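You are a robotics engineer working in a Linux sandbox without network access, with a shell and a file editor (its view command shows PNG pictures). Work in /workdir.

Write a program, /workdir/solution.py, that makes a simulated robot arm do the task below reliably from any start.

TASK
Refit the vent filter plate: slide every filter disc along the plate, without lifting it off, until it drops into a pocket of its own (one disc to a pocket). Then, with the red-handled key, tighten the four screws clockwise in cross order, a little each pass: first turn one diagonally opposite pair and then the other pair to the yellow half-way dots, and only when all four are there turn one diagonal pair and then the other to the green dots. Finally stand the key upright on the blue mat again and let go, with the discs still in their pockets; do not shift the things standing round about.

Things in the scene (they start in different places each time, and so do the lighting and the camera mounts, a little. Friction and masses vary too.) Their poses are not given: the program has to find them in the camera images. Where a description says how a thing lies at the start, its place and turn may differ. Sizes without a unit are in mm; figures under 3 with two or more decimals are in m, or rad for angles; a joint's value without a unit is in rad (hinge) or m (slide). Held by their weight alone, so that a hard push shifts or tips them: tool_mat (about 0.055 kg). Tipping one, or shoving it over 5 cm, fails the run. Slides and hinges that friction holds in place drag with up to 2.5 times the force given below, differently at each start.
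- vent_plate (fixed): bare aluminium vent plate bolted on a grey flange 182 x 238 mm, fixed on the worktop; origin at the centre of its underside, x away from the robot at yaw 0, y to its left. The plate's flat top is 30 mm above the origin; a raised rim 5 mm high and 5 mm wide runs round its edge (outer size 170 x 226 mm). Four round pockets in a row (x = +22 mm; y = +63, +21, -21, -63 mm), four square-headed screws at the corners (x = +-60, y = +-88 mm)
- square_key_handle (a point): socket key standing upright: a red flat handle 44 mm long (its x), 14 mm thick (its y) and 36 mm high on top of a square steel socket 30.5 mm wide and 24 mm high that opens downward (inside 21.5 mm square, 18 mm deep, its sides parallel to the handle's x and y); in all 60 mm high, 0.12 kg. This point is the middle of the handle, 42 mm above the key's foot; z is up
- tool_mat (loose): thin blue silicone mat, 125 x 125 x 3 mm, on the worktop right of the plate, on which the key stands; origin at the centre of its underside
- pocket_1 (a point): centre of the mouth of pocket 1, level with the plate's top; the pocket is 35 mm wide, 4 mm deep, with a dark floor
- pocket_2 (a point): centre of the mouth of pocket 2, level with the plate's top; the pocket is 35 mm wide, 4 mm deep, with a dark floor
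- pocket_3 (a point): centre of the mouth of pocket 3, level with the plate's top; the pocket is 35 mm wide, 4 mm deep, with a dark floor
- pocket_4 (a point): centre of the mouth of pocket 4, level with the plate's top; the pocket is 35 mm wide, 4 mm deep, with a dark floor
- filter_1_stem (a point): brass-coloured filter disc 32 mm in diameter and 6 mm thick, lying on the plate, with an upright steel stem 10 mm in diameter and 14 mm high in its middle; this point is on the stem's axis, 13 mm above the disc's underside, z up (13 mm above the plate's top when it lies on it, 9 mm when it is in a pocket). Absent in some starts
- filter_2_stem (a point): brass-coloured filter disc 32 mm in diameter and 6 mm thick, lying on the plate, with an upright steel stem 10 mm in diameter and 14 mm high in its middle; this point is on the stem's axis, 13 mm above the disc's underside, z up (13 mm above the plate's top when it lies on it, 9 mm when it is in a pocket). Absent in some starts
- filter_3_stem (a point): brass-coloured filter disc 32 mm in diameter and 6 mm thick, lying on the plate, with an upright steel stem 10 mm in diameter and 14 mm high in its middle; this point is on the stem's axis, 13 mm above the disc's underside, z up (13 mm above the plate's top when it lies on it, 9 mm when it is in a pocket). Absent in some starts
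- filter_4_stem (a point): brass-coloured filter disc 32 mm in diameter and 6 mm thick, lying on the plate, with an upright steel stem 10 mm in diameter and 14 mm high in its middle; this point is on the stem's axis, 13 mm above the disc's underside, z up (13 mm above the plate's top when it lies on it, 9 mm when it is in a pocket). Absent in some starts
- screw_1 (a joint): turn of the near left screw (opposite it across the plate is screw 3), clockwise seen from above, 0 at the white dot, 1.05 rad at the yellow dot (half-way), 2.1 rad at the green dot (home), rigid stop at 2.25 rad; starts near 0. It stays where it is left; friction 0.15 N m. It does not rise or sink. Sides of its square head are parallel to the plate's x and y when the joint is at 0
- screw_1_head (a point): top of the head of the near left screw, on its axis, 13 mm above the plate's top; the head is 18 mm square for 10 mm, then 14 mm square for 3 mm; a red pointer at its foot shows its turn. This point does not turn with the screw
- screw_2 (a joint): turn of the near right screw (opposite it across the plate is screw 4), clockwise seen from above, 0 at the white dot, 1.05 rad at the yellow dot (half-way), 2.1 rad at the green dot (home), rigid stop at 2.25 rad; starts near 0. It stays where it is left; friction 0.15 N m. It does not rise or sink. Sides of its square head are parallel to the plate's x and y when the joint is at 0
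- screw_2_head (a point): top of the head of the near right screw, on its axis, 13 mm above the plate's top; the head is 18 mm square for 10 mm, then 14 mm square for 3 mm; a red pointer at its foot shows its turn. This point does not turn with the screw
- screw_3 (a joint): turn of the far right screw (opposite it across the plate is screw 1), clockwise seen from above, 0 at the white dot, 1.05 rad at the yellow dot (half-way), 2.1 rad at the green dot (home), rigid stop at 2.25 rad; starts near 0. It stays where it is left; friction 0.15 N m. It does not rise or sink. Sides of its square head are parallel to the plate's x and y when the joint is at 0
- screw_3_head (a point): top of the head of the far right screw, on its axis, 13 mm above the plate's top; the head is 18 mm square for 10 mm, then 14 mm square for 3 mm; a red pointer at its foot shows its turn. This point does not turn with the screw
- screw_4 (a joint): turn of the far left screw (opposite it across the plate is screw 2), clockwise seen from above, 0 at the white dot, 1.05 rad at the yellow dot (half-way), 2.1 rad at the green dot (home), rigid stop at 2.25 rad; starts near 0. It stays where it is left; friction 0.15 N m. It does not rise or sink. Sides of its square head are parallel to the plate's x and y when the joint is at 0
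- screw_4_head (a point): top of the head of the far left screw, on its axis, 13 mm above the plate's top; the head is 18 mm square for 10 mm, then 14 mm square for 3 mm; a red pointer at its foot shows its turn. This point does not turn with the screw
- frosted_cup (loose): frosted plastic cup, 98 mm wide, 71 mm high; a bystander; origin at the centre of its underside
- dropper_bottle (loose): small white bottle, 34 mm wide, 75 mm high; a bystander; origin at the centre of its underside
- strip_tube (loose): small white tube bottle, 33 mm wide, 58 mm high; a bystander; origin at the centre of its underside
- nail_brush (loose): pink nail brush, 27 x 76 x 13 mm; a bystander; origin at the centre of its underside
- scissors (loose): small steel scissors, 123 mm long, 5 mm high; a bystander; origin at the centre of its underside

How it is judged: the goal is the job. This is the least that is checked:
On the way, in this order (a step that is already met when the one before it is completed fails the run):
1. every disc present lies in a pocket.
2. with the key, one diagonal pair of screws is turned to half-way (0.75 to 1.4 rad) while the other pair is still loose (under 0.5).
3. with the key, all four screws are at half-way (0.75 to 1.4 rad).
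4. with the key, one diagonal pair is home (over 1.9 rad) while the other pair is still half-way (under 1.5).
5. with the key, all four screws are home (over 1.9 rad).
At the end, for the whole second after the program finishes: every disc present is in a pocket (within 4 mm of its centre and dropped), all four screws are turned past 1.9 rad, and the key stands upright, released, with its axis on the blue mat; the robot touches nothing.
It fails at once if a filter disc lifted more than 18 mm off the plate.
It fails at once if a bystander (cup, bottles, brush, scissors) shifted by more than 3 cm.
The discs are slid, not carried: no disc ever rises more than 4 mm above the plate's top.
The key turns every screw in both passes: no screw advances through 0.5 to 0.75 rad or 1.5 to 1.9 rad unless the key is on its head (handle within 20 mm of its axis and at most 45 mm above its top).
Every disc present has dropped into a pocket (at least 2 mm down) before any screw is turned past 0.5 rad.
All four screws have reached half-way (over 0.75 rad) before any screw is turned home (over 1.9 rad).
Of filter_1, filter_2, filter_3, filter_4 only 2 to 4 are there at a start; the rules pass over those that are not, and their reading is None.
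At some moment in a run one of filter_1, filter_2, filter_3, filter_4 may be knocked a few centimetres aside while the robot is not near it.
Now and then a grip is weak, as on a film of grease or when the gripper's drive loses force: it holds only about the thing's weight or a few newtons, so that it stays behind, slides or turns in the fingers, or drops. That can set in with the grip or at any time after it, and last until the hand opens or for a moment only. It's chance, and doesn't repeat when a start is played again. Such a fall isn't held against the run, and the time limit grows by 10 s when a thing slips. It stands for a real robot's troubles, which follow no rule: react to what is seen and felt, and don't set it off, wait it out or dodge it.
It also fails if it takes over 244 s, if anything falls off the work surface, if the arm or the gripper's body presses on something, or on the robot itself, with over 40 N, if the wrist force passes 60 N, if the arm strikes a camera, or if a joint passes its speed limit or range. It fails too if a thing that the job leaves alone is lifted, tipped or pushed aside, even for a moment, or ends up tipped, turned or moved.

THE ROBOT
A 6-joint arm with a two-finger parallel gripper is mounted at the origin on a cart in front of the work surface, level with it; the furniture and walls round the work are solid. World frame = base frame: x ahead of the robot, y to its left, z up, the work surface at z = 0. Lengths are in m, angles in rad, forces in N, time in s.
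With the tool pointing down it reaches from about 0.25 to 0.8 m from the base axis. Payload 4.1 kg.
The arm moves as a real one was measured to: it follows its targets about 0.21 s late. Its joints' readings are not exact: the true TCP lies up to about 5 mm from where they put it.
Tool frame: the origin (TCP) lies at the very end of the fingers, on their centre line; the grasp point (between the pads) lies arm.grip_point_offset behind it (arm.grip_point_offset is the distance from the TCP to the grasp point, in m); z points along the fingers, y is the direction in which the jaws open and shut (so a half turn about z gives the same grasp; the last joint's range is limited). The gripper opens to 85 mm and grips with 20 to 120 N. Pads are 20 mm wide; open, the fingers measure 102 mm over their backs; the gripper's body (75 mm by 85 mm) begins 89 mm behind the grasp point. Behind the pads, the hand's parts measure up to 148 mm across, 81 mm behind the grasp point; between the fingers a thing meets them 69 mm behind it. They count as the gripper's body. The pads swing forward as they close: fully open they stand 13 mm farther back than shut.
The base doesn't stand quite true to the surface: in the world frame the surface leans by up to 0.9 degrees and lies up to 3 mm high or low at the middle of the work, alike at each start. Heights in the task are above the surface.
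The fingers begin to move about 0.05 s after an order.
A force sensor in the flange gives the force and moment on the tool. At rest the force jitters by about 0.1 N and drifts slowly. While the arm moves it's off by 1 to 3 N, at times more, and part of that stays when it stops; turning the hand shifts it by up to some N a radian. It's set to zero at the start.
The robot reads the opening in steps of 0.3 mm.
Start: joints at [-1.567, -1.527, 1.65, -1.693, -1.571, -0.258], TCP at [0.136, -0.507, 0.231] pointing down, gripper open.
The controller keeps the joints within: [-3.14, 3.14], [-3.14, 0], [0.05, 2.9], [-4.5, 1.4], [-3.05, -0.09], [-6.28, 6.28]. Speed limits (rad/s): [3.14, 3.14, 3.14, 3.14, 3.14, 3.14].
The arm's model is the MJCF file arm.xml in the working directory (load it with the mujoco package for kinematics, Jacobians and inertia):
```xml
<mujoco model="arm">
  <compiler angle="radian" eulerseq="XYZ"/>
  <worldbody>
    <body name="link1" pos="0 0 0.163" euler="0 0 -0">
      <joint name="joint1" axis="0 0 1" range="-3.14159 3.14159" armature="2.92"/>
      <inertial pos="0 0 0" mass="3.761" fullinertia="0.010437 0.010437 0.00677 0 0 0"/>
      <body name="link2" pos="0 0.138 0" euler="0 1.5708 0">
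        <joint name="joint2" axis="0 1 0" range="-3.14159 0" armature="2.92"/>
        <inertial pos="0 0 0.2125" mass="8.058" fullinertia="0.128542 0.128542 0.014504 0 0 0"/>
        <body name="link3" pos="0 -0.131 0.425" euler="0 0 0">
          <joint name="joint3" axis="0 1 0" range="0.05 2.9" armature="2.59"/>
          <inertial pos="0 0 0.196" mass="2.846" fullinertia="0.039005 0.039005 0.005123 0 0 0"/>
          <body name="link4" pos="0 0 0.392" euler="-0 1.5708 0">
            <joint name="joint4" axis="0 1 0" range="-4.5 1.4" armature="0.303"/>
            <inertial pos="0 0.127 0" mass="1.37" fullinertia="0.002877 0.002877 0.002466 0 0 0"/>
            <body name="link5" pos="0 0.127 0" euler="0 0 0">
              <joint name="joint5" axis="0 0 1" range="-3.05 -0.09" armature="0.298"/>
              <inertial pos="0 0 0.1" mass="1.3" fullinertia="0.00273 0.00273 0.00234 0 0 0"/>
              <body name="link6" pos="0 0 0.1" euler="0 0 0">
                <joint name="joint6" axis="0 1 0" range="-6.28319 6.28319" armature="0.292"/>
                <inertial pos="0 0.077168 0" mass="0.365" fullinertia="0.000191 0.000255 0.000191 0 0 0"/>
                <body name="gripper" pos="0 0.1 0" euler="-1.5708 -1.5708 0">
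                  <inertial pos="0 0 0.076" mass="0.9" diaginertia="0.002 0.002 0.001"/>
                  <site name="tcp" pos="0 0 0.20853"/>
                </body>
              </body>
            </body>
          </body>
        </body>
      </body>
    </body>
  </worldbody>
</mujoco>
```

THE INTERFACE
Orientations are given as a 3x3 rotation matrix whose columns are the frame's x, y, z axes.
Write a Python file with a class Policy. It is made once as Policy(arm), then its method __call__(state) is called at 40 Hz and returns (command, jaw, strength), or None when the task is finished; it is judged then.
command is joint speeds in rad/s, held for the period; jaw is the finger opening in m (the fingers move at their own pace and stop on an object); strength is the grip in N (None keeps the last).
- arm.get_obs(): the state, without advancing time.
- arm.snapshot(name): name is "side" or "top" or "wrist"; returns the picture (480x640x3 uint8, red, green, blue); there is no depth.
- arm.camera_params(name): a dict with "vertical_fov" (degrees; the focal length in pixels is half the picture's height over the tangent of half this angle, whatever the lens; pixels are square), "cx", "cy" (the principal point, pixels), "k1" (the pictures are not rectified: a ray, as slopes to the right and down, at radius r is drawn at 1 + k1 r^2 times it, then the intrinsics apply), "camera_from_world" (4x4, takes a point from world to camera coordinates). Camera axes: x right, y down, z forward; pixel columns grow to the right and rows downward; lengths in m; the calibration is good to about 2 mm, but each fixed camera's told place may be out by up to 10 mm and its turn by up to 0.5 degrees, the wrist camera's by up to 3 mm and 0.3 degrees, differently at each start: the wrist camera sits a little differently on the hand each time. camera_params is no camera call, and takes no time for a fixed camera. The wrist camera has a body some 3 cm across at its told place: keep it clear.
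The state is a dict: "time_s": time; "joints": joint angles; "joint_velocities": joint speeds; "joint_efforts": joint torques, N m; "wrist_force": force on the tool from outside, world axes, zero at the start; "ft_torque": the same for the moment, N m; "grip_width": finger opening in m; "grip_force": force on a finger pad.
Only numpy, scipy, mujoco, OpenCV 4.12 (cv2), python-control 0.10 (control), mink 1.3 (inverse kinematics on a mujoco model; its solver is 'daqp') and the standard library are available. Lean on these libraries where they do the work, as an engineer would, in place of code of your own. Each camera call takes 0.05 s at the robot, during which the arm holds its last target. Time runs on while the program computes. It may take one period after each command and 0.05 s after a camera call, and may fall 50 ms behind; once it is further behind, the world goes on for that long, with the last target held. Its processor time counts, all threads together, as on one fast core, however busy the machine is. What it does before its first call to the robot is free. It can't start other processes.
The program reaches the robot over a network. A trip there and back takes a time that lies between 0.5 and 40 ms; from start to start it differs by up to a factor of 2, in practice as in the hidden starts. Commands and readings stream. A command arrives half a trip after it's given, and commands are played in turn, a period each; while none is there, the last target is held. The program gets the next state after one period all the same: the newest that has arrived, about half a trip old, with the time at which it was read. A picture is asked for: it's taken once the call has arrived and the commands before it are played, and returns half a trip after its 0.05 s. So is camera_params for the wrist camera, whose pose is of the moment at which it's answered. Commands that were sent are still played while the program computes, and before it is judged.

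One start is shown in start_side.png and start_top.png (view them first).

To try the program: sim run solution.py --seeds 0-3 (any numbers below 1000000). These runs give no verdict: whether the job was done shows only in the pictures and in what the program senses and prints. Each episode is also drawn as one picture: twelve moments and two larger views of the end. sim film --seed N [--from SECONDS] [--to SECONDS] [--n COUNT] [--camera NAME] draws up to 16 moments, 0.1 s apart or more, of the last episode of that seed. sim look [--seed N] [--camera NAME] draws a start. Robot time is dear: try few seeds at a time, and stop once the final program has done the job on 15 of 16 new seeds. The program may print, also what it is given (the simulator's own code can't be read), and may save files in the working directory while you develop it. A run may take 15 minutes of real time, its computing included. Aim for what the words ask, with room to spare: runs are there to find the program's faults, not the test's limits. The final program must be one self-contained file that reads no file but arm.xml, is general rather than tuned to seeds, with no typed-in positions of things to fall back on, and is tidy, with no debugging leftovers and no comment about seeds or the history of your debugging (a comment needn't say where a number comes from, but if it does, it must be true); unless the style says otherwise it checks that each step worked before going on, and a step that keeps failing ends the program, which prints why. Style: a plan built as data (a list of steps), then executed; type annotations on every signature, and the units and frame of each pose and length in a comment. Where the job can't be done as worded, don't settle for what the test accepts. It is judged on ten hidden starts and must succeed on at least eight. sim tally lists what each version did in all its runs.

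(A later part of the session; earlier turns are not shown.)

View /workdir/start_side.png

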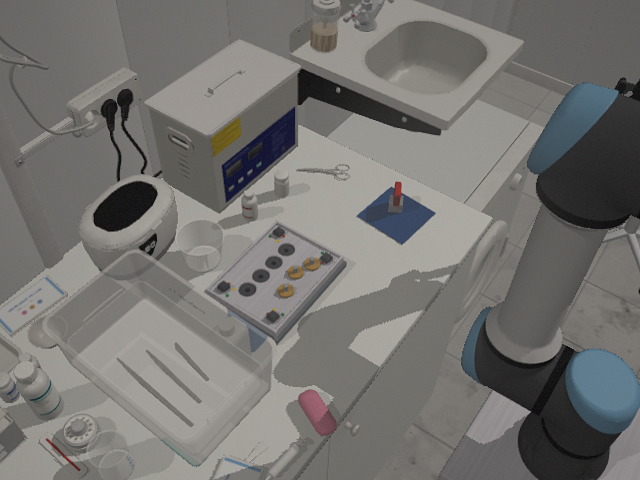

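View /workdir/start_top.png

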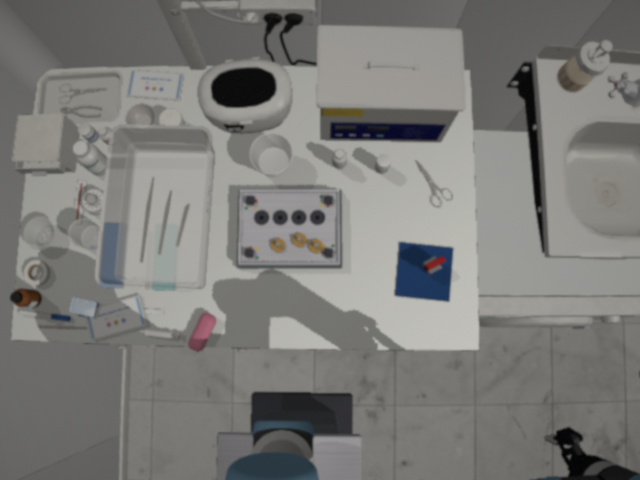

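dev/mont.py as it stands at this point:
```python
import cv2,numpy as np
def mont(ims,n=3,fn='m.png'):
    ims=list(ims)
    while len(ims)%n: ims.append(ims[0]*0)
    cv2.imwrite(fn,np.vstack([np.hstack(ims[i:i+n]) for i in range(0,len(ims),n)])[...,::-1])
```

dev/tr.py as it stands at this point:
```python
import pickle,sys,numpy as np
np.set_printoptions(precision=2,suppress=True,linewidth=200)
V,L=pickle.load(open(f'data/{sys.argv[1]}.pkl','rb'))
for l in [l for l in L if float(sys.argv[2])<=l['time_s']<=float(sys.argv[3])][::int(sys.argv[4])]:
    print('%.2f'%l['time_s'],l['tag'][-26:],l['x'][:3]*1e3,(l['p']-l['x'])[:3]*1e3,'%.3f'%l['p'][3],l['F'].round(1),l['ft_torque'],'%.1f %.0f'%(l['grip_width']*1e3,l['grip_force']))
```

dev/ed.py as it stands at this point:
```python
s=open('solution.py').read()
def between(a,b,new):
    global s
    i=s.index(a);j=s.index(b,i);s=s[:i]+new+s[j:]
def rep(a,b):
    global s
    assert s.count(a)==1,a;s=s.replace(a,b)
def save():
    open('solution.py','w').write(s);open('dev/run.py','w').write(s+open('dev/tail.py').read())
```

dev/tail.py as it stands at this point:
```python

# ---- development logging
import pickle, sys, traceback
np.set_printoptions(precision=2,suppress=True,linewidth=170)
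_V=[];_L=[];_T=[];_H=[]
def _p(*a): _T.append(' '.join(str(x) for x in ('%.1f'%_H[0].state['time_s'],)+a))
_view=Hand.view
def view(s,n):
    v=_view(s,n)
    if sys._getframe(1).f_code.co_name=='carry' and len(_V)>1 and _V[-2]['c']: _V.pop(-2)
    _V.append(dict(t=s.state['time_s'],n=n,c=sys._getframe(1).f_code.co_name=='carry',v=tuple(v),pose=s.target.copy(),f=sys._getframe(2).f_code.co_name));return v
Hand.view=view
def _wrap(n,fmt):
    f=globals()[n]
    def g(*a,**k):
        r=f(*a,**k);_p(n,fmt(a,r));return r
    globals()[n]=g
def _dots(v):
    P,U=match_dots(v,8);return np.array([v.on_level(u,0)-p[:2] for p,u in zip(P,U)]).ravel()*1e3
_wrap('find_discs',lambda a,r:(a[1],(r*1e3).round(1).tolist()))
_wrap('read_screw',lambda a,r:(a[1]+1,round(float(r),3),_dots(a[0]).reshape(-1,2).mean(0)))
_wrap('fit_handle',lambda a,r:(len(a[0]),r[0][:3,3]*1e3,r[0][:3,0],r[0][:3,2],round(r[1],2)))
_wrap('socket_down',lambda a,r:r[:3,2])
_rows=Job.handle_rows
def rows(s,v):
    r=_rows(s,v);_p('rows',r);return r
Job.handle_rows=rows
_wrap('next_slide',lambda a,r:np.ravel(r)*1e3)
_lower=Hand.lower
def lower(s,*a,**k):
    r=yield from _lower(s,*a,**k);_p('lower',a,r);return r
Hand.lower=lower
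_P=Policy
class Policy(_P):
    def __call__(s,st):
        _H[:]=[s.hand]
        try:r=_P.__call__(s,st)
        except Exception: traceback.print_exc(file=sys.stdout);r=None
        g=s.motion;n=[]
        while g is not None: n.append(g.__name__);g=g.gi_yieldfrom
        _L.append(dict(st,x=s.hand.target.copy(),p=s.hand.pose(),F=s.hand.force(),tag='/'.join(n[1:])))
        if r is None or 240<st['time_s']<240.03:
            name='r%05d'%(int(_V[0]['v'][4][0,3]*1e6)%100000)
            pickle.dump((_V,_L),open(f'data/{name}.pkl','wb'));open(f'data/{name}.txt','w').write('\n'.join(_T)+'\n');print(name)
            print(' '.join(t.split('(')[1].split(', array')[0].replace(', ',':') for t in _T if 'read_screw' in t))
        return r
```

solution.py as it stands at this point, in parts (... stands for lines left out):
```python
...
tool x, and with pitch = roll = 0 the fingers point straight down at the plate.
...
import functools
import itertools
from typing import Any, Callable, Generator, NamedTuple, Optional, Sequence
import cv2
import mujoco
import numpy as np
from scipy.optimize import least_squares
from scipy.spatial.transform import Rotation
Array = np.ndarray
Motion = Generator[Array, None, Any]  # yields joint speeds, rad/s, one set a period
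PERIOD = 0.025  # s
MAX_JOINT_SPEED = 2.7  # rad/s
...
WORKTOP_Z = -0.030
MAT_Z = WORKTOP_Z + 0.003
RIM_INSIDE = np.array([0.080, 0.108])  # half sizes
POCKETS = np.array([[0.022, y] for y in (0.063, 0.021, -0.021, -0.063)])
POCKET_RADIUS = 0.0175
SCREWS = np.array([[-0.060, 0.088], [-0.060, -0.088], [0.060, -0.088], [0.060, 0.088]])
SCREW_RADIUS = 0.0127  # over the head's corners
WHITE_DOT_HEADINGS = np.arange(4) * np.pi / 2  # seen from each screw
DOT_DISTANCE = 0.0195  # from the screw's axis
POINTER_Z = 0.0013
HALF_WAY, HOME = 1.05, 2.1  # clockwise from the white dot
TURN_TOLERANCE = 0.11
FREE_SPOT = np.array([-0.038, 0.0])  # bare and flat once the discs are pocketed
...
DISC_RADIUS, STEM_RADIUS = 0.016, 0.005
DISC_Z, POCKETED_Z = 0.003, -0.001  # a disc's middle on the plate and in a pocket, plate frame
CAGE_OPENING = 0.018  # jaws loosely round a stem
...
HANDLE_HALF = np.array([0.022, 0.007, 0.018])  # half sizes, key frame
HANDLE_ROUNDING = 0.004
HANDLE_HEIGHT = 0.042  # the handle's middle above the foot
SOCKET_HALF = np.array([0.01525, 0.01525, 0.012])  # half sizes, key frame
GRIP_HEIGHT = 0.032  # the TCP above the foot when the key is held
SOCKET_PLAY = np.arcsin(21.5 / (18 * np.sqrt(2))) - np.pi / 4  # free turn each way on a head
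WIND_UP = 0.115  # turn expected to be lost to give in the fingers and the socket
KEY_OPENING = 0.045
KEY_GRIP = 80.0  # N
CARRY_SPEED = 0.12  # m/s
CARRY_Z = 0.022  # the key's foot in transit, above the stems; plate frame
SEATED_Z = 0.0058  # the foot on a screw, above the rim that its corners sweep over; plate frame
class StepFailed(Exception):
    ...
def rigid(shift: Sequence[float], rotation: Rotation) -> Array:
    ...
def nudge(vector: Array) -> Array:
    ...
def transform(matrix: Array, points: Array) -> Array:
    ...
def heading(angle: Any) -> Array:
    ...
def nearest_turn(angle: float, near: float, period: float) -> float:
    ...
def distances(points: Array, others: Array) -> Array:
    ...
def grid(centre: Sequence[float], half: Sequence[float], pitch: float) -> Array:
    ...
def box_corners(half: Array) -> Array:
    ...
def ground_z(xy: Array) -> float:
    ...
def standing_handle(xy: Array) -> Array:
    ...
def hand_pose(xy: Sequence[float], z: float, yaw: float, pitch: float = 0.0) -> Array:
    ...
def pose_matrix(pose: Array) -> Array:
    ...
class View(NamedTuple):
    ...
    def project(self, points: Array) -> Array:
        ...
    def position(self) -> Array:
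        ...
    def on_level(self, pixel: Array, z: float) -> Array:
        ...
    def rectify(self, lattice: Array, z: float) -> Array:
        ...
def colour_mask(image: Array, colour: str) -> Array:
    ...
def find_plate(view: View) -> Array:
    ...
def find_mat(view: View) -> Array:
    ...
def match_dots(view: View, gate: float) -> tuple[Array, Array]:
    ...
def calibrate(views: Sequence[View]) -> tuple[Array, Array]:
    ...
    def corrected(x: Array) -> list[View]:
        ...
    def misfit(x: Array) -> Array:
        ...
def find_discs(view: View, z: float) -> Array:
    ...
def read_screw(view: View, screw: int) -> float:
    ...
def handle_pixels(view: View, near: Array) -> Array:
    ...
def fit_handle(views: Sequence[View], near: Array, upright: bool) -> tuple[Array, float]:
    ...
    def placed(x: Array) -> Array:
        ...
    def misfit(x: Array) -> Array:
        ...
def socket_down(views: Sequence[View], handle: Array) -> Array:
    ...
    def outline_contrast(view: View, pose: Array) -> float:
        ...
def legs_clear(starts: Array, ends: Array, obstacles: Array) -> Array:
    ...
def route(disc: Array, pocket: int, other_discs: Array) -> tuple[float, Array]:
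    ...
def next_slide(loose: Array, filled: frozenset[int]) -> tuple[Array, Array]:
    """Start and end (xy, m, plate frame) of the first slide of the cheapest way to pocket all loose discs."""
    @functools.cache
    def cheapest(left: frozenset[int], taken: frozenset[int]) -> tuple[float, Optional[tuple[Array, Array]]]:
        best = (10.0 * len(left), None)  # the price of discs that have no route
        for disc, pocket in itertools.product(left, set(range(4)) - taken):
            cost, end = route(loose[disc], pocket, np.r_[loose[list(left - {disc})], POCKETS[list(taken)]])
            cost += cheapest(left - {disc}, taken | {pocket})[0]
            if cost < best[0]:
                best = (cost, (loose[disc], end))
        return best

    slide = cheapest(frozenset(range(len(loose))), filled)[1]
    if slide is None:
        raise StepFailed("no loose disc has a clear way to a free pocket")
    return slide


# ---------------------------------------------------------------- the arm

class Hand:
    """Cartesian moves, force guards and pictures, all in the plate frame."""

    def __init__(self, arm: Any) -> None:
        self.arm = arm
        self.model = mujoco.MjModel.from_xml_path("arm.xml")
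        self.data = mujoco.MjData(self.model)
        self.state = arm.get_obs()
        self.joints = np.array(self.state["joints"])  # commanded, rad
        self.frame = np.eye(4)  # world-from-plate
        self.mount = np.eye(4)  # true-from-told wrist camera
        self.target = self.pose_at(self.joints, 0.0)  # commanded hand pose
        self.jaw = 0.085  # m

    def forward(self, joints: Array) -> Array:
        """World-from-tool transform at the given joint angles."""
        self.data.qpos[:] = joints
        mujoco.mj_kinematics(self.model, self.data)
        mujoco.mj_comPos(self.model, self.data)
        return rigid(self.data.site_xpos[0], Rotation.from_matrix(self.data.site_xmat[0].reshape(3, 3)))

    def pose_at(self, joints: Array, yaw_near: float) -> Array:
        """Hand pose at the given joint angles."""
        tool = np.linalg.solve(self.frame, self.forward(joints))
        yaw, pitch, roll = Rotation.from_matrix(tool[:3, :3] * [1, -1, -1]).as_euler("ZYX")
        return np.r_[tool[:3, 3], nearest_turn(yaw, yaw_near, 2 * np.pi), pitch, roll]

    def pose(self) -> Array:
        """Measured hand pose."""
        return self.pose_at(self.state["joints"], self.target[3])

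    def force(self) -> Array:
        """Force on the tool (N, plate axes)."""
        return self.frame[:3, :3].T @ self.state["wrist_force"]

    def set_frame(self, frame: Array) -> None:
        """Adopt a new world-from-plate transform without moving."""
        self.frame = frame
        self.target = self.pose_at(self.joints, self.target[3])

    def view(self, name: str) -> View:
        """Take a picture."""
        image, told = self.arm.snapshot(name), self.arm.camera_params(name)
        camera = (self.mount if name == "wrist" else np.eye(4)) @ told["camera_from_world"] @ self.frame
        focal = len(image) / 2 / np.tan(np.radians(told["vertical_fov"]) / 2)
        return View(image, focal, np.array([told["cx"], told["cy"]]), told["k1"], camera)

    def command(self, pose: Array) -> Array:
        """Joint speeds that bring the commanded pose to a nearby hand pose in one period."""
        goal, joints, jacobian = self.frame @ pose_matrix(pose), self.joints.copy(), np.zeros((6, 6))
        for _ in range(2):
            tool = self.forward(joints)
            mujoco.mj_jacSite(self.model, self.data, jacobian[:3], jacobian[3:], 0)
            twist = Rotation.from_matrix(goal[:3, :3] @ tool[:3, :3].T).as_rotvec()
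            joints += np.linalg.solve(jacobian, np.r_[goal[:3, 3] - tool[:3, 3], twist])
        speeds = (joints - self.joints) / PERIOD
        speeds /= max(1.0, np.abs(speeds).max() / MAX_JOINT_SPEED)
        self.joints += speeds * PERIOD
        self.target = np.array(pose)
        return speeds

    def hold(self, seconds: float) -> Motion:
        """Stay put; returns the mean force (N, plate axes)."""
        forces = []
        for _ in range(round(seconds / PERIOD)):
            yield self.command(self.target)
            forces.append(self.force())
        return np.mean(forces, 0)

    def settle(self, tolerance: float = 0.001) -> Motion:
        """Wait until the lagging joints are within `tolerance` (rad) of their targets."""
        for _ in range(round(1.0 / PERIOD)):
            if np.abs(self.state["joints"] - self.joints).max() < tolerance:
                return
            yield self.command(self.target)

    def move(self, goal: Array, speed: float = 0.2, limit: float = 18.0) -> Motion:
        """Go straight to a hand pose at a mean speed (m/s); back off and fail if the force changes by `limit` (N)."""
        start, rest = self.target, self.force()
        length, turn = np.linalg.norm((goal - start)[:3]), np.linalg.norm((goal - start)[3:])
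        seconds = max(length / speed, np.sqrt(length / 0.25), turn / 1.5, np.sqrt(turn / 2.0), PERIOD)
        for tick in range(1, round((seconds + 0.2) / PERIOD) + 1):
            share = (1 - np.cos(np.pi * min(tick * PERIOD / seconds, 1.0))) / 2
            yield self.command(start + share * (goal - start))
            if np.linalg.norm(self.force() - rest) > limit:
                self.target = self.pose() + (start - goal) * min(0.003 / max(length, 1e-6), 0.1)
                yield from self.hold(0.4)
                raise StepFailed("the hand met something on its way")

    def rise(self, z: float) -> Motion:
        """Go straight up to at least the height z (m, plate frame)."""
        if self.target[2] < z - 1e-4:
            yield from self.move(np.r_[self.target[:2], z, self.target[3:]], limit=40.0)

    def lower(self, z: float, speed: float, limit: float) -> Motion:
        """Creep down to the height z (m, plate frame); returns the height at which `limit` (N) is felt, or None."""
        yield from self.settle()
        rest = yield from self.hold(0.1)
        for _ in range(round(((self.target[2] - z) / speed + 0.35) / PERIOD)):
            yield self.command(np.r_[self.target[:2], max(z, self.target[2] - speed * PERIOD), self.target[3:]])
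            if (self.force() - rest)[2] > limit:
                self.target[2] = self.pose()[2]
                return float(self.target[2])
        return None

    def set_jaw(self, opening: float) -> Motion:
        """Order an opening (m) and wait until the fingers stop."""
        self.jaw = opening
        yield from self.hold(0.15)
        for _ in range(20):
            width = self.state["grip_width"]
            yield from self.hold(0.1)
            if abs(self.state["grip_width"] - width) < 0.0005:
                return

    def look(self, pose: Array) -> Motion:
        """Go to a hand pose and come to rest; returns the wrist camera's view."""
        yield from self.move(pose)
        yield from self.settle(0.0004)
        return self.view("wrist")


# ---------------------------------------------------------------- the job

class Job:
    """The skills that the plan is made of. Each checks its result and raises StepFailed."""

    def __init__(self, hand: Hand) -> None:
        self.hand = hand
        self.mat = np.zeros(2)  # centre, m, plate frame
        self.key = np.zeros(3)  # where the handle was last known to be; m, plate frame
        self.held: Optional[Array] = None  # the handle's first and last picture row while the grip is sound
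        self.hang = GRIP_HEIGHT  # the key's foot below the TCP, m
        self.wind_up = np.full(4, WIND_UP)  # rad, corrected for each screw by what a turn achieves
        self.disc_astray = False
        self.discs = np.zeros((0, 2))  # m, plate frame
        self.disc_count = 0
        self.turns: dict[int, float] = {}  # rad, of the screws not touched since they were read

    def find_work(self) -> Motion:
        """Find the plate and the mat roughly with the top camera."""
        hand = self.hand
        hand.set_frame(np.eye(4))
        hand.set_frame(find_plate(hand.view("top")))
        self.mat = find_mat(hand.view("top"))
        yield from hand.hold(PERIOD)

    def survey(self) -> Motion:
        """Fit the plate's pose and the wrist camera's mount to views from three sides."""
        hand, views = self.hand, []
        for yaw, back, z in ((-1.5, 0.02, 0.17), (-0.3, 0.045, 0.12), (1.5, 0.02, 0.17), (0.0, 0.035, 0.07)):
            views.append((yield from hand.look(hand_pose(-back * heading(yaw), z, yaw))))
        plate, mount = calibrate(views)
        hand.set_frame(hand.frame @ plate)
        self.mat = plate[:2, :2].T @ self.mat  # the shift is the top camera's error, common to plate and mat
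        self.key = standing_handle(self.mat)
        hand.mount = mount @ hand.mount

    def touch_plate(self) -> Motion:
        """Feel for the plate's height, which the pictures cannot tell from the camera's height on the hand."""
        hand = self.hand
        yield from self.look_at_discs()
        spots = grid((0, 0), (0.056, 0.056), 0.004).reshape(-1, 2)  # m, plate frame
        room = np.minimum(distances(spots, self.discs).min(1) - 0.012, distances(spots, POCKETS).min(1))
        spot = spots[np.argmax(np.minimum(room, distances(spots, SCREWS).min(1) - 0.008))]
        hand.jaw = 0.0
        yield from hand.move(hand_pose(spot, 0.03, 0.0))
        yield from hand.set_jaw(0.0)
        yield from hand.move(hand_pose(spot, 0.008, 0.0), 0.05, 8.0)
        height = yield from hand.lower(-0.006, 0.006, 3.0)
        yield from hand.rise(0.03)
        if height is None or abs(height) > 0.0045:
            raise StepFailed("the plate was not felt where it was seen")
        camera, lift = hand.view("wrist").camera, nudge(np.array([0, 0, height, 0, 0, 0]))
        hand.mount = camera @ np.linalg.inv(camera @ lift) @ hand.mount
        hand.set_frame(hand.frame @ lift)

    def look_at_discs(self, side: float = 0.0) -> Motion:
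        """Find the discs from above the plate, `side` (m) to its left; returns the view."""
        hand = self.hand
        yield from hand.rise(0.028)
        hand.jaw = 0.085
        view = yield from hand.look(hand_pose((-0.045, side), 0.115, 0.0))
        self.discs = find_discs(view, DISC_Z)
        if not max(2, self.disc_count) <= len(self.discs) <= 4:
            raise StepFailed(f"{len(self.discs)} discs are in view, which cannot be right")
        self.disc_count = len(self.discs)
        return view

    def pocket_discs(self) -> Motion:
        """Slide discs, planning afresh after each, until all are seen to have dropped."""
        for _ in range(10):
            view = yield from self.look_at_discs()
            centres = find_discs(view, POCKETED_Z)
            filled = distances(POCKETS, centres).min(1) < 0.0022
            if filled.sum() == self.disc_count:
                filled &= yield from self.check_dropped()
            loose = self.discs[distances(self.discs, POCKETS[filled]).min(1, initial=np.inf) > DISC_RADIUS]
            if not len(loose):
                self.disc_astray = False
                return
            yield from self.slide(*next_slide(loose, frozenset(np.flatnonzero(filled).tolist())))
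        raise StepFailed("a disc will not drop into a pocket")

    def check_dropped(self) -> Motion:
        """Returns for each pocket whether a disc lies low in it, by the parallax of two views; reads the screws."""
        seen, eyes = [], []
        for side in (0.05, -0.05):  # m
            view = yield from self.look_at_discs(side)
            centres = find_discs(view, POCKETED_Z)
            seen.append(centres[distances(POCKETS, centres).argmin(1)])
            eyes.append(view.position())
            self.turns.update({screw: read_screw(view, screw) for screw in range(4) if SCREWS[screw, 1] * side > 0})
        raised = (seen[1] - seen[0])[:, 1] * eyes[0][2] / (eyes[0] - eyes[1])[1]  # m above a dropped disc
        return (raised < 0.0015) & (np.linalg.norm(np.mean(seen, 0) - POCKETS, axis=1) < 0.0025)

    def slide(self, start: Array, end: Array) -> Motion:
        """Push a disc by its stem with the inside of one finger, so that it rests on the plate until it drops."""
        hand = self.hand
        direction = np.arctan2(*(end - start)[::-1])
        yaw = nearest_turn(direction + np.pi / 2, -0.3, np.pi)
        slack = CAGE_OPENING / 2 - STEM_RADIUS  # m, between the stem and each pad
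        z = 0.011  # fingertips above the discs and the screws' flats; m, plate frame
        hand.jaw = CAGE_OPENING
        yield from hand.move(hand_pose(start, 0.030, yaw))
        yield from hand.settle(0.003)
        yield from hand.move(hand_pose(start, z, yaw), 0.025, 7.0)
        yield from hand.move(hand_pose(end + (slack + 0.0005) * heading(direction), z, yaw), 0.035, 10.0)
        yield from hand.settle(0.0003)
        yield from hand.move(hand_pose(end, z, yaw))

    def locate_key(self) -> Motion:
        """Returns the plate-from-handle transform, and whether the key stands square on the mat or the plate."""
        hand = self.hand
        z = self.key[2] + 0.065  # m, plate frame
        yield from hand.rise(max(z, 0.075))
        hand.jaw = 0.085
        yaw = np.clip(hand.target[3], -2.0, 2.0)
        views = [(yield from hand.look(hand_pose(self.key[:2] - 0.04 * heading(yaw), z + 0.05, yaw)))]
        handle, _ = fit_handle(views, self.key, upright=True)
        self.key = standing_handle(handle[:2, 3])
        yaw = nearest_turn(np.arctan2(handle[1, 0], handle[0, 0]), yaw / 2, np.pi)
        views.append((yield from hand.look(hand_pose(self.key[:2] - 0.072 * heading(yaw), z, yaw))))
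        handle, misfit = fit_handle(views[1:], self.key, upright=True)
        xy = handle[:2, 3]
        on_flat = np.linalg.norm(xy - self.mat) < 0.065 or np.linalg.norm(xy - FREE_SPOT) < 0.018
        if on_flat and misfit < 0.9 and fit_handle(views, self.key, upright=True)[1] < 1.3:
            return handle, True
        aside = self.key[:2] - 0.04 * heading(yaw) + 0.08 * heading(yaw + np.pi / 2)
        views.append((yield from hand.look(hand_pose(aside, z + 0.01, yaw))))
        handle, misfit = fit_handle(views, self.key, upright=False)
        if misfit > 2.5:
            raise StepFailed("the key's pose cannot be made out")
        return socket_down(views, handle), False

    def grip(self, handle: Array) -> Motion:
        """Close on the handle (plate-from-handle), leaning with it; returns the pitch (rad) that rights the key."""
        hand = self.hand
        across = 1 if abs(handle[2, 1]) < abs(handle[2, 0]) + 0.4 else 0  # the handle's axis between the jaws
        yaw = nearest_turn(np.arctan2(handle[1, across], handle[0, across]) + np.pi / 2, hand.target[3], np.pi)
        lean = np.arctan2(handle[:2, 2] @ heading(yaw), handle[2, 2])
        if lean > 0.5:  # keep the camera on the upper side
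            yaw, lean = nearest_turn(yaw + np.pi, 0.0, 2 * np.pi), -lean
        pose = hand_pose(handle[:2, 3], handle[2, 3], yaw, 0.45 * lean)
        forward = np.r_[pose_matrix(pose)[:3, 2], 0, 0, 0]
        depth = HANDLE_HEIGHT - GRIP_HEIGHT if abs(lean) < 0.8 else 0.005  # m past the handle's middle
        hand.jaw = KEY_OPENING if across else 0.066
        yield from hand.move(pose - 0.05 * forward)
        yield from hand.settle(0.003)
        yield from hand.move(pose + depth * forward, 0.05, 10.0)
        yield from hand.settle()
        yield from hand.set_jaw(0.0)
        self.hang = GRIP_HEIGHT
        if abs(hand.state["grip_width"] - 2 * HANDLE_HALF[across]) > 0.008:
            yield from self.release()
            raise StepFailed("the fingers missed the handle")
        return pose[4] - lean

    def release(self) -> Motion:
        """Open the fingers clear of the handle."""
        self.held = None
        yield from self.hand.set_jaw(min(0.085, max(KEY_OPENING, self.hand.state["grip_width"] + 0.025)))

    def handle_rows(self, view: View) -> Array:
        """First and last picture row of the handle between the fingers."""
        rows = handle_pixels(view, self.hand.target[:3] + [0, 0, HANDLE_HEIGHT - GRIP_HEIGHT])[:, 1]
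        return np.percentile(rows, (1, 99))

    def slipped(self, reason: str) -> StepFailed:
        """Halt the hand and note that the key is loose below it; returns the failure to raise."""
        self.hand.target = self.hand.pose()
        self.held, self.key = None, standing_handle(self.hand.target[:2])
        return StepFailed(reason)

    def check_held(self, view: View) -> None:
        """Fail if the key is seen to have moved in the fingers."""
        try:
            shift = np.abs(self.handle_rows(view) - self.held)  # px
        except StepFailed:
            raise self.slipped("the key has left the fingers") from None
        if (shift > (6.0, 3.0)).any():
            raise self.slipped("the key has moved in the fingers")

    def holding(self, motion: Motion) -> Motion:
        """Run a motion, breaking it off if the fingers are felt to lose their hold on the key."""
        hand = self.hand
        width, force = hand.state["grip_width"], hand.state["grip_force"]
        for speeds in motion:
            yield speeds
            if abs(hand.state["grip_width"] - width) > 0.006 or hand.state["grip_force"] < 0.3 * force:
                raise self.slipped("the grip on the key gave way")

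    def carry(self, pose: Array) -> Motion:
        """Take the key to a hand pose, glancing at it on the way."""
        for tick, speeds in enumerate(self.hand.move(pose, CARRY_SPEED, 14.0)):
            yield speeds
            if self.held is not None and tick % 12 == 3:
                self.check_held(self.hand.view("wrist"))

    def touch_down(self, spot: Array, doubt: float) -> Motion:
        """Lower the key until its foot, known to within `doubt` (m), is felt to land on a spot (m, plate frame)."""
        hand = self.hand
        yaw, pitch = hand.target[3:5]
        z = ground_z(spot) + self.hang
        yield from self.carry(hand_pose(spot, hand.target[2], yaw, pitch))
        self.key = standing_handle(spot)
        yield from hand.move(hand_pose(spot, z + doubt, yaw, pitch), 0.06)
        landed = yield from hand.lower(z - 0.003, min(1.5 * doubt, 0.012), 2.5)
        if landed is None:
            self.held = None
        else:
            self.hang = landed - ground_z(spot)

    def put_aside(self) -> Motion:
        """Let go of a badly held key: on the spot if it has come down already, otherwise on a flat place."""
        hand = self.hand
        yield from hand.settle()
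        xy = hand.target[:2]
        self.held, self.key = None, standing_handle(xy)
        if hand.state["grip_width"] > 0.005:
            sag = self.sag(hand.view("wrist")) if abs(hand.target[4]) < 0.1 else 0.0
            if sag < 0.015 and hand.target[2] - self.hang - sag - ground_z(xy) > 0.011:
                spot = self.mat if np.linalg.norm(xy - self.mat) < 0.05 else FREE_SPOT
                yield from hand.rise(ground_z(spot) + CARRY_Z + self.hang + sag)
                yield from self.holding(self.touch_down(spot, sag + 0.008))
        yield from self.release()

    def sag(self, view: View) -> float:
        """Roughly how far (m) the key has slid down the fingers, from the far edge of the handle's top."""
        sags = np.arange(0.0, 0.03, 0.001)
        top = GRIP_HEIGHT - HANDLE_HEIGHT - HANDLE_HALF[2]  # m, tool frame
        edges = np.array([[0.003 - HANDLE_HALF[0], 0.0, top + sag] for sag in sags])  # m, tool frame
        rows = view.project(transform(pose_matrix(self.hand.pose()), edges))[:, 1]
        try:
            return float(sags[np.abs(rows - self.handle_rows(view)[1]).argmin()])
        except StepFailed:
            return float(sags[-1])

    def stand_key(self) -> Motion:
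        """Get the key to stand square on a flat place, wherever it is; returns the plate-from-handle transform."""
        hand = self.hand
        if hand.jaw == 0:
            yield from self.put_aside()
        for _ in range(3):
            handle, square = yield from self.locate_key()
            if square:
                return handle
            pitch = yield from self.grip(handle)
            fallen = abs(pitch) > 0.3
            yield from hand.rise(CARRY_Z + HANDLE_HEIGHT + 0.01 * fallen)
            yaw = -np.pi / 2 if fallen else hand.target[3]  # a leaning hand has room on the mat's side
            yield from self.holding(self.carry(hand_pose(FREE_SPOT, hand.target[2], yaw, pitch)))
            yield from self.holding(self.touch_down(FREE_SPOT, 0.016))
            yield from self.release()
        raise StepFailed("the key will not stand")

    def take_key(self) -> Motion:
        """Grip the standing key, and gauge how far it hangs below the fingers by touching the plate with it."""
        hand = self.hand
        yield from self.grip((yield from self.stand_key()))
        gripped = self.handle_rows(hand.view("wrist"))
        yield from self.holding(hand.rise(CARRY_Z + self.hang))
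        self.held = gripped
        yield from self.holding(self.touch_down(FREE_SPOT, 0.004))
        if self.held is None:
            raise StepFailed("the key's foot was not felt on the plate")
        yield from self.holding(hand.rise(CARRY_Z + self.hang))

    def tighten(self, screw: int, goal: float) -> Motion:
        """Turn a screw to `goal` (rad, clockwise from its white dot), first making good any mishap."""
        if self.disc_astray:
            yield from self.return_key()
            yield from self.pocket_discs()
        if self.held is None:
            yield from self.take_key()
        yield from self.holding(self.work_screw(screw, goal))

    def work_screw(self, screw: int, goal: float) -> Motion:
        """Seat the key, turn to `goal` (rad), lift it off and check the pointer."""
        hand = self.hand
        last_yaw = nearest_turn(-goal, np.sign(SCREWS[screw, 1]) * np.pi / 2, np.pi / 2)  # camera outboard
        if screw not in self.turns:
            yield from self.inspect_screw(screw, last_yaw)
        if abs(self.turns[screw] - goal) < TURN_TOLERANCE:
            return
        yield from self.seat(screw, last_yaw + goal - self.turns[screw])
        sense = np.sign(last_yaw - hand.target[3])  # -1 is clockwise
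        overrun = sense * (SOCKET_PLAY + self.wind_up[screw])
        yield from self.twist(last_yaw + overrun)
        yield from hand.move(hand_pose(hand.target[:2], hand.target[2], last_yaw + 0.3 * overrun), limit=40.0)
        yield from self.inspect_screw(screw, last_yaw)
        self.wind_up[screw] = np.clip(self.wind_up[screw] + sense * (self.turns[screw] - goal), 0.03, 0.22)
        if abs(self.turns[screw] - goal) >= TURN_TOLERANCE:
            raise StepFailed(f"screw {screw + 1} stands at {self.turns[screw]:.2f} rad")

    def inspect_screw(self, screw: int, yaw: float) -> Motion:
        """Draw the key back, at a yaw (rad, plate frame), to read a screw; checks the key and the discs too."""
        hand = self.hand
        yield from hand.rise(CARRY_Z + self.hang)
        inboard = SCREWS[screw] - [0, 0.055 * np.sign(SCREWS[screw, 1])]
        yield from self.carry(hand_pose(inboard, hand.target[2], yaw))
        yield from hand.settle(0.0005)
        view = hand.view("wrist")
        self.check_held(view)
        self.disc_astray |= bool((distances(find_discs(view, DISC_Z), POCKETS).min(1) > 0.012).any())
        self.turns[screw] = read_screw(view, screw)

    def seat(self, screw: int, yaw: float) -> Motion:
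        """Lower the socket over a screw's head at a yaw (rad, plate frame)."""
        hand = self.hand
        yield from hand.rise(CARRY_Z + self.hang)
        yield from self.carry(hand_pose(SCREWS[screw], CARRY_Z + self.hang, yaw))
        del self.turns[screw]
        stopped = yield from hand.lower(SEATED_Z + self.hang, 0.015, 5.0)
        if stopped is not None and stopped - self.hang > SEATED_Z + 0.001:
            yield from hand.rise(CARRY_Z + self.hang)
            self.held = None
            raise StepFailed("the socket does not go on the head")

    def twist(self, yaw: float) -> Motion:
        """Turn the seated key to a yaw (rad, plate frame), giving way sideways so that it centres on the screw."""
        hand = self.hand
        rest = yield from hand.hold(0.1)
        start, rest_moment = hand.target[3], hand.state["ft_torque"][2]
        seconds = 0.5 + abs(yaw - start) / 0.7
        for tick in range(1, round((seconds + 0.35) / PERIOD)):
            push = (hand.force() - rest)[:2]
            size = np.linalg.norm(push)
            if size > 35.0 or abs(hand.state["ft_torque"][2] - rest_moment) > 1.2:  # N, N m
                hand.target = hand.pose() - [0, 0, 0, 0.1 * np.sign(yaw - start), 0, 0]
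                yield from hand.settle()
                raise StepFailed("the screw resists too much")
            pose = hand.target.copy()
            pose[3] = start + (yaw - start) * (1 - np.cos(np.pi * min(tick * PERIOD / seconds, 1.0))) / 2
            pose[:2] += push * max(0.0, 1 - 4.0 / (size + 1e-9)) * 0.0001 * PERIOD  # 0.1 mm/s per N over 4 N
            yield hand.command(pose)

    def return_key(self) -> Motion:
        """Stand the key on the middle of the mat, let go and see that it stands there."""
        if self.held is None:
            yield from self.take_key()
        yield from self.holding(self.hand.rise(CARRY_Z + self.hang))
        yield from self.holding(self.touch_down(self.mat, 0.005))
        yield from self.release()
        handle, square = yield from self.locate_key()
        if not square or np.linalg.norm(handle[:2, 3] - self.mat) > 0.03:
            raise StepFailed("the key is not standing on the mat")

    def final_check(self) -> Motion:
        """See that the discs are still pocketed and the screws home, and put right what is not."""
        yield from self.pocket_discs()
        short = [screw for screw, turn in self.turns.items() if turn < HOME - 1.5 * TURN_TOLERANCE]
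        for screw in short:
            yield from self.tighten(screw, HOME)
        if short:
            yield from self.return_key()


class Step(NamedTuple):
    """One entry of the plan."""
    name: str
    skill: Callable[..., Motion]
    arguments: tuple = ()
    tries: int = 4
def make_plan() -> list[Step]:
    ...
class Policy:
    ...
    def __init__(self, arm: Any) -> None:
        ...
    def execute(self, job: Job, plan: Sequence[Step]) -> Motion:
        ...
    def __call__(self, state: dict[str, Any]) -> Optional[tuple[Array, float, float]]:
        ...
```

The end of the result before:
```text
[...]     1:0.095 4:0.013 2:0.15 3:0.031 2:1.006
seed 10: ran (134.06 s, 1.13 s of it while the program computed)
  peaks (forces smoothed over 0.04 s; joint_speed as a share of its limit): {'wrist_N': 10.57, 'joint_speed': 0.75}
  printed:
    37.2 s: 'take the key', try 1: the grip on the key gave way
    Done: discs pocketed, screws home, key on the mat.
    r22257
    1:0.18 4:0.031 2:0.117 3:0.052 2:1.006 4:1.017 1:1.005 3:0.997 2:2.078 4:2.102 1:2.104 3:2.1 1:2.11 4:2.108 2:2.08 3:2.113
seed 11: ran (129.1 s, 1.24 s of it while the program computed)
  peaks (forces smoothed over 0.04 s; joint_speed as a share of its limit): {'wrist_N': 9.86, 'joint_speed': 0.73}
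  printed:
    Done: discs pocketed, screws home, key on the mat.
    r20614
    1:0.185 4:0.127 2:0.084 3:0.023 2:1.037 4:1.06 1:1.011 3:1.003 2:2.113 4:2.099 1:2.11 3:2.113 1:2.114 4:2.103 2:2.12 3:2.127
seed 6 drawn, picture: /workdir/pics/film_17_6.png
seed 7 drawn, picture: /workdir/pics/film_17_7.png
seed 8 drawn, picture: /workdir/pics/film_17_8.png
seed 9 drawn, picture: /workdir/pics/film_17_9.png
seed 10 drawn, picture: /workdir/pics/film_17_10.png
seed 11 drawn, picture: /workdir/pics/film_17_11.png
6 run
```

```bash
cd /workdir; cat > dev/a4.py <<'E'
import sys,pickle;sys.path.insert(0,'.')
from solution import *
from mont import mont
ims=[]
for n,t in(('r99362',72.5),('r08239',70.6),('r28164',64.5),('r37314',70.9),('r37314',85.3),('r37314',101.3)):
    V,L=pickle.load(open(f'data/{n}.pkl','rb'));v=min(V,key=lambda v:abs(v['t']-t));im=v['v'][0]
    print(n,[l.strip() for l in open(f'data/{n}.txt') if 'rows' in l and abs(float(l.split()[0])-t)<1.3])
    c=lambda i:cv2.resize(i[210:430,270:410],None,fx=2.2,fy=2.2)
    ims+=[c(im),c(np.dstack([colour_mask(im,'red')*255]*3))]
mont(ims,6)
E
python dev/a4.py; python dev/tr.py r28164 75.8 78 4
```

View /workdir/m.png

```text
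r99362 ['71.3 rows [253. 395.]', '71.5 rows [253. 395.]', '71.8 rows [253. 395.]', '72.2 rows [253. 395.]', '72.5 rows [245. 396.]', '73.3 rows [245. 396.]']
r08239 ['69.4 rows [252. 392.]', '69.6 rows [252. 392.]', '69.9 rows [252. 392.]', '70.3 rows [252. 392.]', '70.6 rows [244. 392.]', '71.3 rows [245. 392.]']
r28164 ['63.2 rows [252. 393.]', '63.4 rows [252. 393.]', '63.8 rows [252. 393.]', '64.1 rows [252. 393.]', '64.5 rows [243.   393.35]', '65.2 rows [245. 394.]']
r37314 ['69.8 rows [270. 391.]', '70.2 rows [269. 391.]', '70.5 rows [266. 391.]', '70.9 rows [261. 391.]', '71.8 rows [261. 391.]']
r37314 ['84.3 rows [266. 391.]', '84.6 rows [266.82 391.  ]', '85.0 rows [268. 391.]', '85.3 rows [270. 392.]', '86.0 rows [270. 392.]']
r37314 ['100.3 rows [271. 392.]', '100.6 rows [270. 392.]', '101.0 rows [268. 392.]', '101.3 rows [262. 392.]', '102.2 rows [262. 392.]']
75.81 tighten/take_key/holding [-37.21  -1.09  54.  ] [ -0.09   0.03 -11.67] -0.236 [ 4.6 -0.5 -1.7] [-0.03 -0.01 -0.05] 9.5 82
75.91 tighten/take_key/holding [-37.21  -1.09  54.  ] [ 0.08 -0.04 -5.45] -0.236 [ 4.7 -0.2 -1.2] [-0.03 -0.01 -0.06] 9.5 82
76.01 tighten/take_key/holding [-37.82  -0.25  54.  ] [ 0.64 -0.86 -2.32] -0.236 [ 4.9 -0.4 -1.3] [-0.02  0.01 -0.06] 9.5 82
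76.17 tighten/take_key/holding [-38.   0.  54.] [ 0.45 -0.62 -0.63] -0.236 [ 4.7 -0.8 -1.6] [-0.01 -0.01 -0.06] 9.5 82
76.27 stand_key/put_aside/settle [-37.84  -0.26  53.69] [0. 0. 0.] -0.236 [ 4.7 -0.5 -1.6] [-0.02  0.03 -0.05] 13.2 20
76.42 nd_key/put_aside/rise/move [-37.84  -0.26  54.  ] [-0.07  0.11 -0.2 ] -0.236 [ 5.4 -0.8 -0.7] [-0.03 -0.1  -0.05] 13.6 6
76.52 nd_key/put_aside/rise/move [-37.84  -0.26  54.  ] [-0.06  0.07 -0.14] -0.236 [ 4.5 -0.5 -0.6] [ 0.02  0.02 -0.06] 13.2 8
76.62 tand_key/put_aside/holding [-38.   0.  54.] [ 0.1  -0.21 -0.11] -0.236 [ 4.6 -0.6 -1.1] [-0.    0.01 -0.06] 13.2 9
76.72 tand_key/put_aside/holding [-38.   0.  54.] [ 0.07 -0.13 -0.07] -0.236 [ 4.7 -0.6 -1.2] [-0.04 -0.03 -0.05] 13.2 9
76.82 tand_key/put_aside/holding [-38.     0.    52.51] [ 0.01 -0.05  1.42] -0.236 [ 4.7 -0.8 -1.4] [-0.05 -0.03 -0.06] 13.2 9
76.92 tand_key/put_aside/holding [-38.     0.    44.14] [ 0.07 -0.06  9.6 ] -0.236 [ 4.7 -0.5  1. ] [ 0.    0.03 -0.06] 13.2 9
77.02 tand_key/put_aside/holding [-38.   0.  40.] [ 0.18 -0.08 10.87] -0.236 [ 5.  -0.2  1.5] [ 0.03 -0.   -0.06] 13.2 10
77.12 tand_key/put_aside/holding [-38.   0.  40.] [ 0.08 -0.02  5.82] -0.236 [ 4.8 -0.2  1. ] [ 0.01 -0.   -0.06] 13.2 11
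77.22 tand_key/put_aside/holding [-38.   0.  40.] [ 0.02 -0.02  2.56] -0.236 [ 4.8 -0.4  1.3] [-0.03  0.01 -0.05] 13.2 12
77.32 tand_key/put_aside/holding [-38.   0.  40.] [ 0.02 -0.01  1.08] -0.236 [ 4.7 -0.7  0.9] [-0.03  0.   -0.06] 13.6 9
77.42 tand_key/put_aside/holding [-38.   0.  40.] [ 0.03 -0.02  0.46] -0.236 [ 4.7 -0.6  0.7] [-0.01  0.   -0.06] 13.6 9
77.52 tand_key/put_aside/holding [-38.   0.  40.] [ 0.04 -0.02  0.22] -0.236 [ 4.5 -0.4  1. ] [-0.01  0.01 -0.05] 13.6 9
77.62 tand_key/put_aside/holding [-38.    0.   38.8] [ 0.04 -0.02  1.31] -0.236 [ 4.5 -0.4  0.7] [ 0.    0.02 -0.06] 13.6 9
77.72 tand_key/put_aside/holding [-38.    0.   37.6] [ 0.07 -0.02  2.14] -0.236 [ 4.6 -0.5  0.8] [ 0.01  0.01 -0.06] 13.6 9
77.82 tand_key/put_aside/holding [-38.    0.   36.4] [ 0.06 -0.03  2.53] -0.236 [ 4.9 -0.9  0.9] [ 0.01 -0.01 -0.05] 13.6 9
77.92 tand_key/put_aside/holding [-38.    0.   35.2] [ 0.06 -0.02  2.7 ] -0.236 [ 4.9 -0.6  0.7] [ 0.01  0.   -0.05] 13.6 9
```

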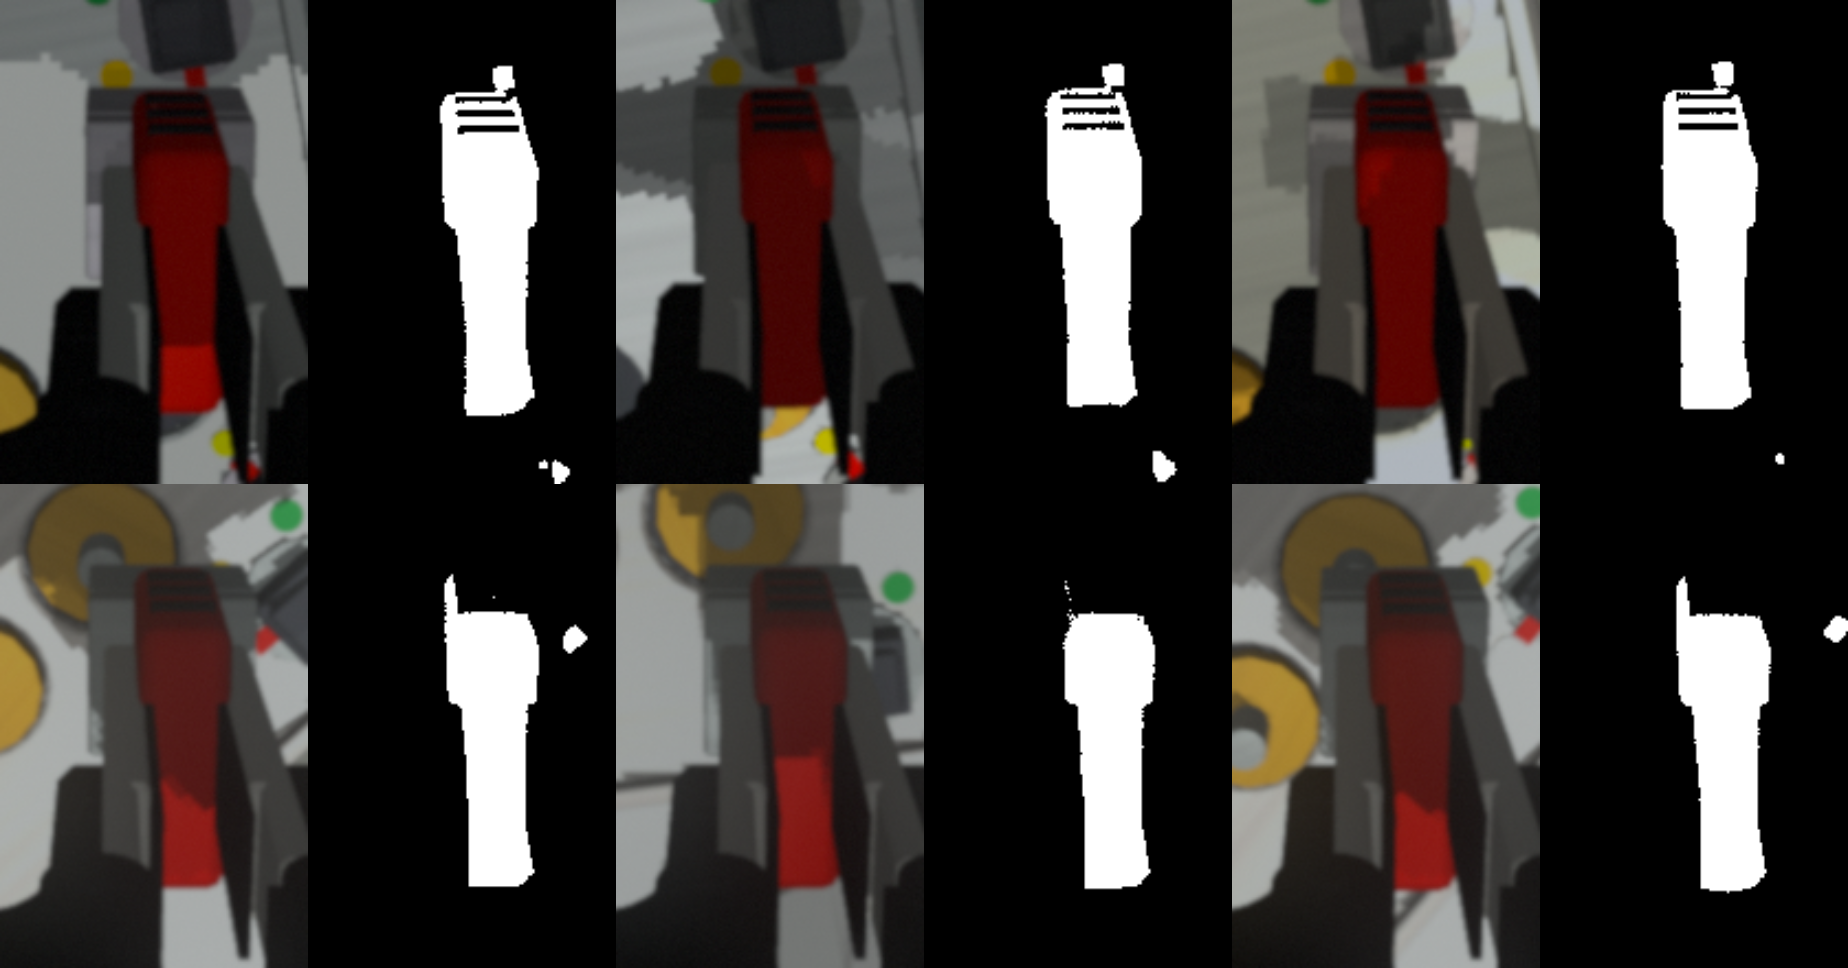

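```bash
cd /workdir; cat > dev/e3.py <<'E'
from ed import *
between("    def handle_rows(","    def slipped(",'''    def edge_row(self, view: View) -> Optional[int]:
        """Picture row of the far edge of the handle's top between the fingers, or None if it is not there."""
        try:
            pixels = handle_pixels(view, self.hand.pose()[:3] + [0, 0, HANDLE_HEIGHT - GRIP_HEIGHT])
        except StepFailed:
            return None
        rows = np.flatnonzero(np.bincount(pixels[:, 1]) > 16)  # px: wider than a pointer behind it
        return int(rows[-1]) if len(rows) else None

''')
between("        try:\n            shift =","    def holding(",'''        row = self.edge_row(view)
        if row is None or abs(row - self.held) > 3:
            raise self.slipped("the key has moved in the fingers")

''')
between("        try:\n            return float(sags","    def stand_key(",'''        row = self.edge_row(view)
        return float(sags[-1 if row is None else np.abs(rows - row).argmin()])

''')
rep("self.handle_rows(hand.view","self.edge_row(hand.view")
rep("self.held: Optional[Array] = None  # the handle's first and last picture row while the grip is sound","self.held: Optional[int] = None  # the handle's edge_row while the key is soundly gripped")
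rep('''        """Take a picture."""
        image, told = self.arm.snapshot(name), self.arm.camera_params(name)
''','''        """Take a picture, less any haze that lifts its blacks."""
        image, told = self.arm.snapshot(name), self.arm.camera_params(name)
        haze = np.percentile(image[::8, ::8], 1, axis=(0, 1))
        image = cv2.subtract(image, (*np.minimum(haze, 40.0), 0.0))
''')
rep("tries: int = 4","tries: int = 5")
t=open('dev/tail.py').read().replace('handle_rows','edge_row');open('dev/tail.py','w').write(t)
save()
E
python dev/e3.py
cat > dev/inj.py <<'E'

# fault injection: MODES maps the n-th twist to a mishap
_n=[0];_tw=Job.twist;_ti=Job.tighten
def twist(s,yaw):
    _n[0]+=1
    for i,v in enumerate(_tw(s,yaw)):
        if MODES.get(_n[0])=='twist' and i==55: s.hand.jaw=.022;print('INJECT twist')
        yield v
Job.twist=twist
def tighten(s,screw,goal):
    m=MODES.get(_n[0]);h=s.hand
    if m in('flat','edge'):
        MODES.pop(_n[0]);print('INJECT',m)
        yield from s.touch_down(FREE_SPOT+[0,.02],.004)
        yaw=.3 if m=='flat' else 1.4
        yield from h.move(hand_pose(h.target[:2],h.target[2]+.001,yaw))
        yield from s.release();yield from h.rise(.08);h.jaw=0
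        yield from h.move(hand_pose(FREE_SPOT+[0,.07],.08,yaw));yield from h.move(hand_pose(FREE_SPOT+[0,.07],.052,yaw))
        yield from h.move(hand_pose(FREE_SPOT+[0,-.005],.052,yaw),.15);yield from h.rise(.08)
        raise s.slipped('toppled')
    for i,v in enumerate(_ti(s,screw,goal)):
        if type(m)==int and i==m: h.jaw=.022;MODES.pop(_n[0]);print('INJECT drop')
        if h.jaw==.022 and h.state['grip_force']<10: h.jaw=0.0
        yield v
Job.tighten=tighten
E
(cat dev/run.py; echo "MODES={1:'twist',3:'flat'}"; cat dev/inj.py) > dev/i1.py; (cat dev/run.py; echo "MODES={1:48,3:'edge'}"; cat dev/inj.py) > dev/i2.py
sim run dev/i1.py --seeds 8;  sim run dev/i2.py --seeds 9
```

```text
seed 8: ran (188.87 s, 1.32 s of it while the program computed)
  peaks (forces smoothed over 0.04 s; joint_speed as a share of its limit): {'wrist_N': 10.7, 'joint_speed': 0.84}
  printed:
    INJECT twist
    49.6 s: 'turn screw 2 to the yellow dot', try 1: the grip on the key gave way
    INJECT flat
    99.2 s: 'turn screw 1 to the yellow dot', try 1: toppled
    Done: discs pocketed, screws home, key on the mat.
    r28164
    1:0.064 4:0.098 2:0.013 3:0.073 2:0.301 2:1.007 4:1.001 1:1.04 3:0.994 2:2.101 4:2.098 1:2.102 3:2.111 1:2.112 4:2.1 2:2.104 3:2.107
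seed 8 drawn, picture: /workdir/pics/film_18_8.png
1 run
seed 9: ran (196.97 s, 1.75 s of it while the program computed)
  peaks (forces smoothed over 0.04 s; joint_speed as a share of its limit): {'wrist_N': 10.48, 'joint_speed': 0.83}
  printed:
    INJECT drop
    70.0 s: 'turn screw 4 to the yellow dot', try 1: the grip on the key gave way
    INJECT edge
    117.1 s: 'turn screw 3 to the yellow dot', try 1: toppled
    Done: discs pocketed, screws home, key on the mat.
    r37314
    1:0.095 4:0.012 2:0.151 3:0.031 2:1.001 4:1.054 1:1.016 3:1.041 2:2.118 4:2.093 1:2.091 3:2.108 1:2.092 4:2.094 2:2.119 3:2.117
seed 9 drawn, picture: /workdir/pics/film_19_9.png
1 run
```

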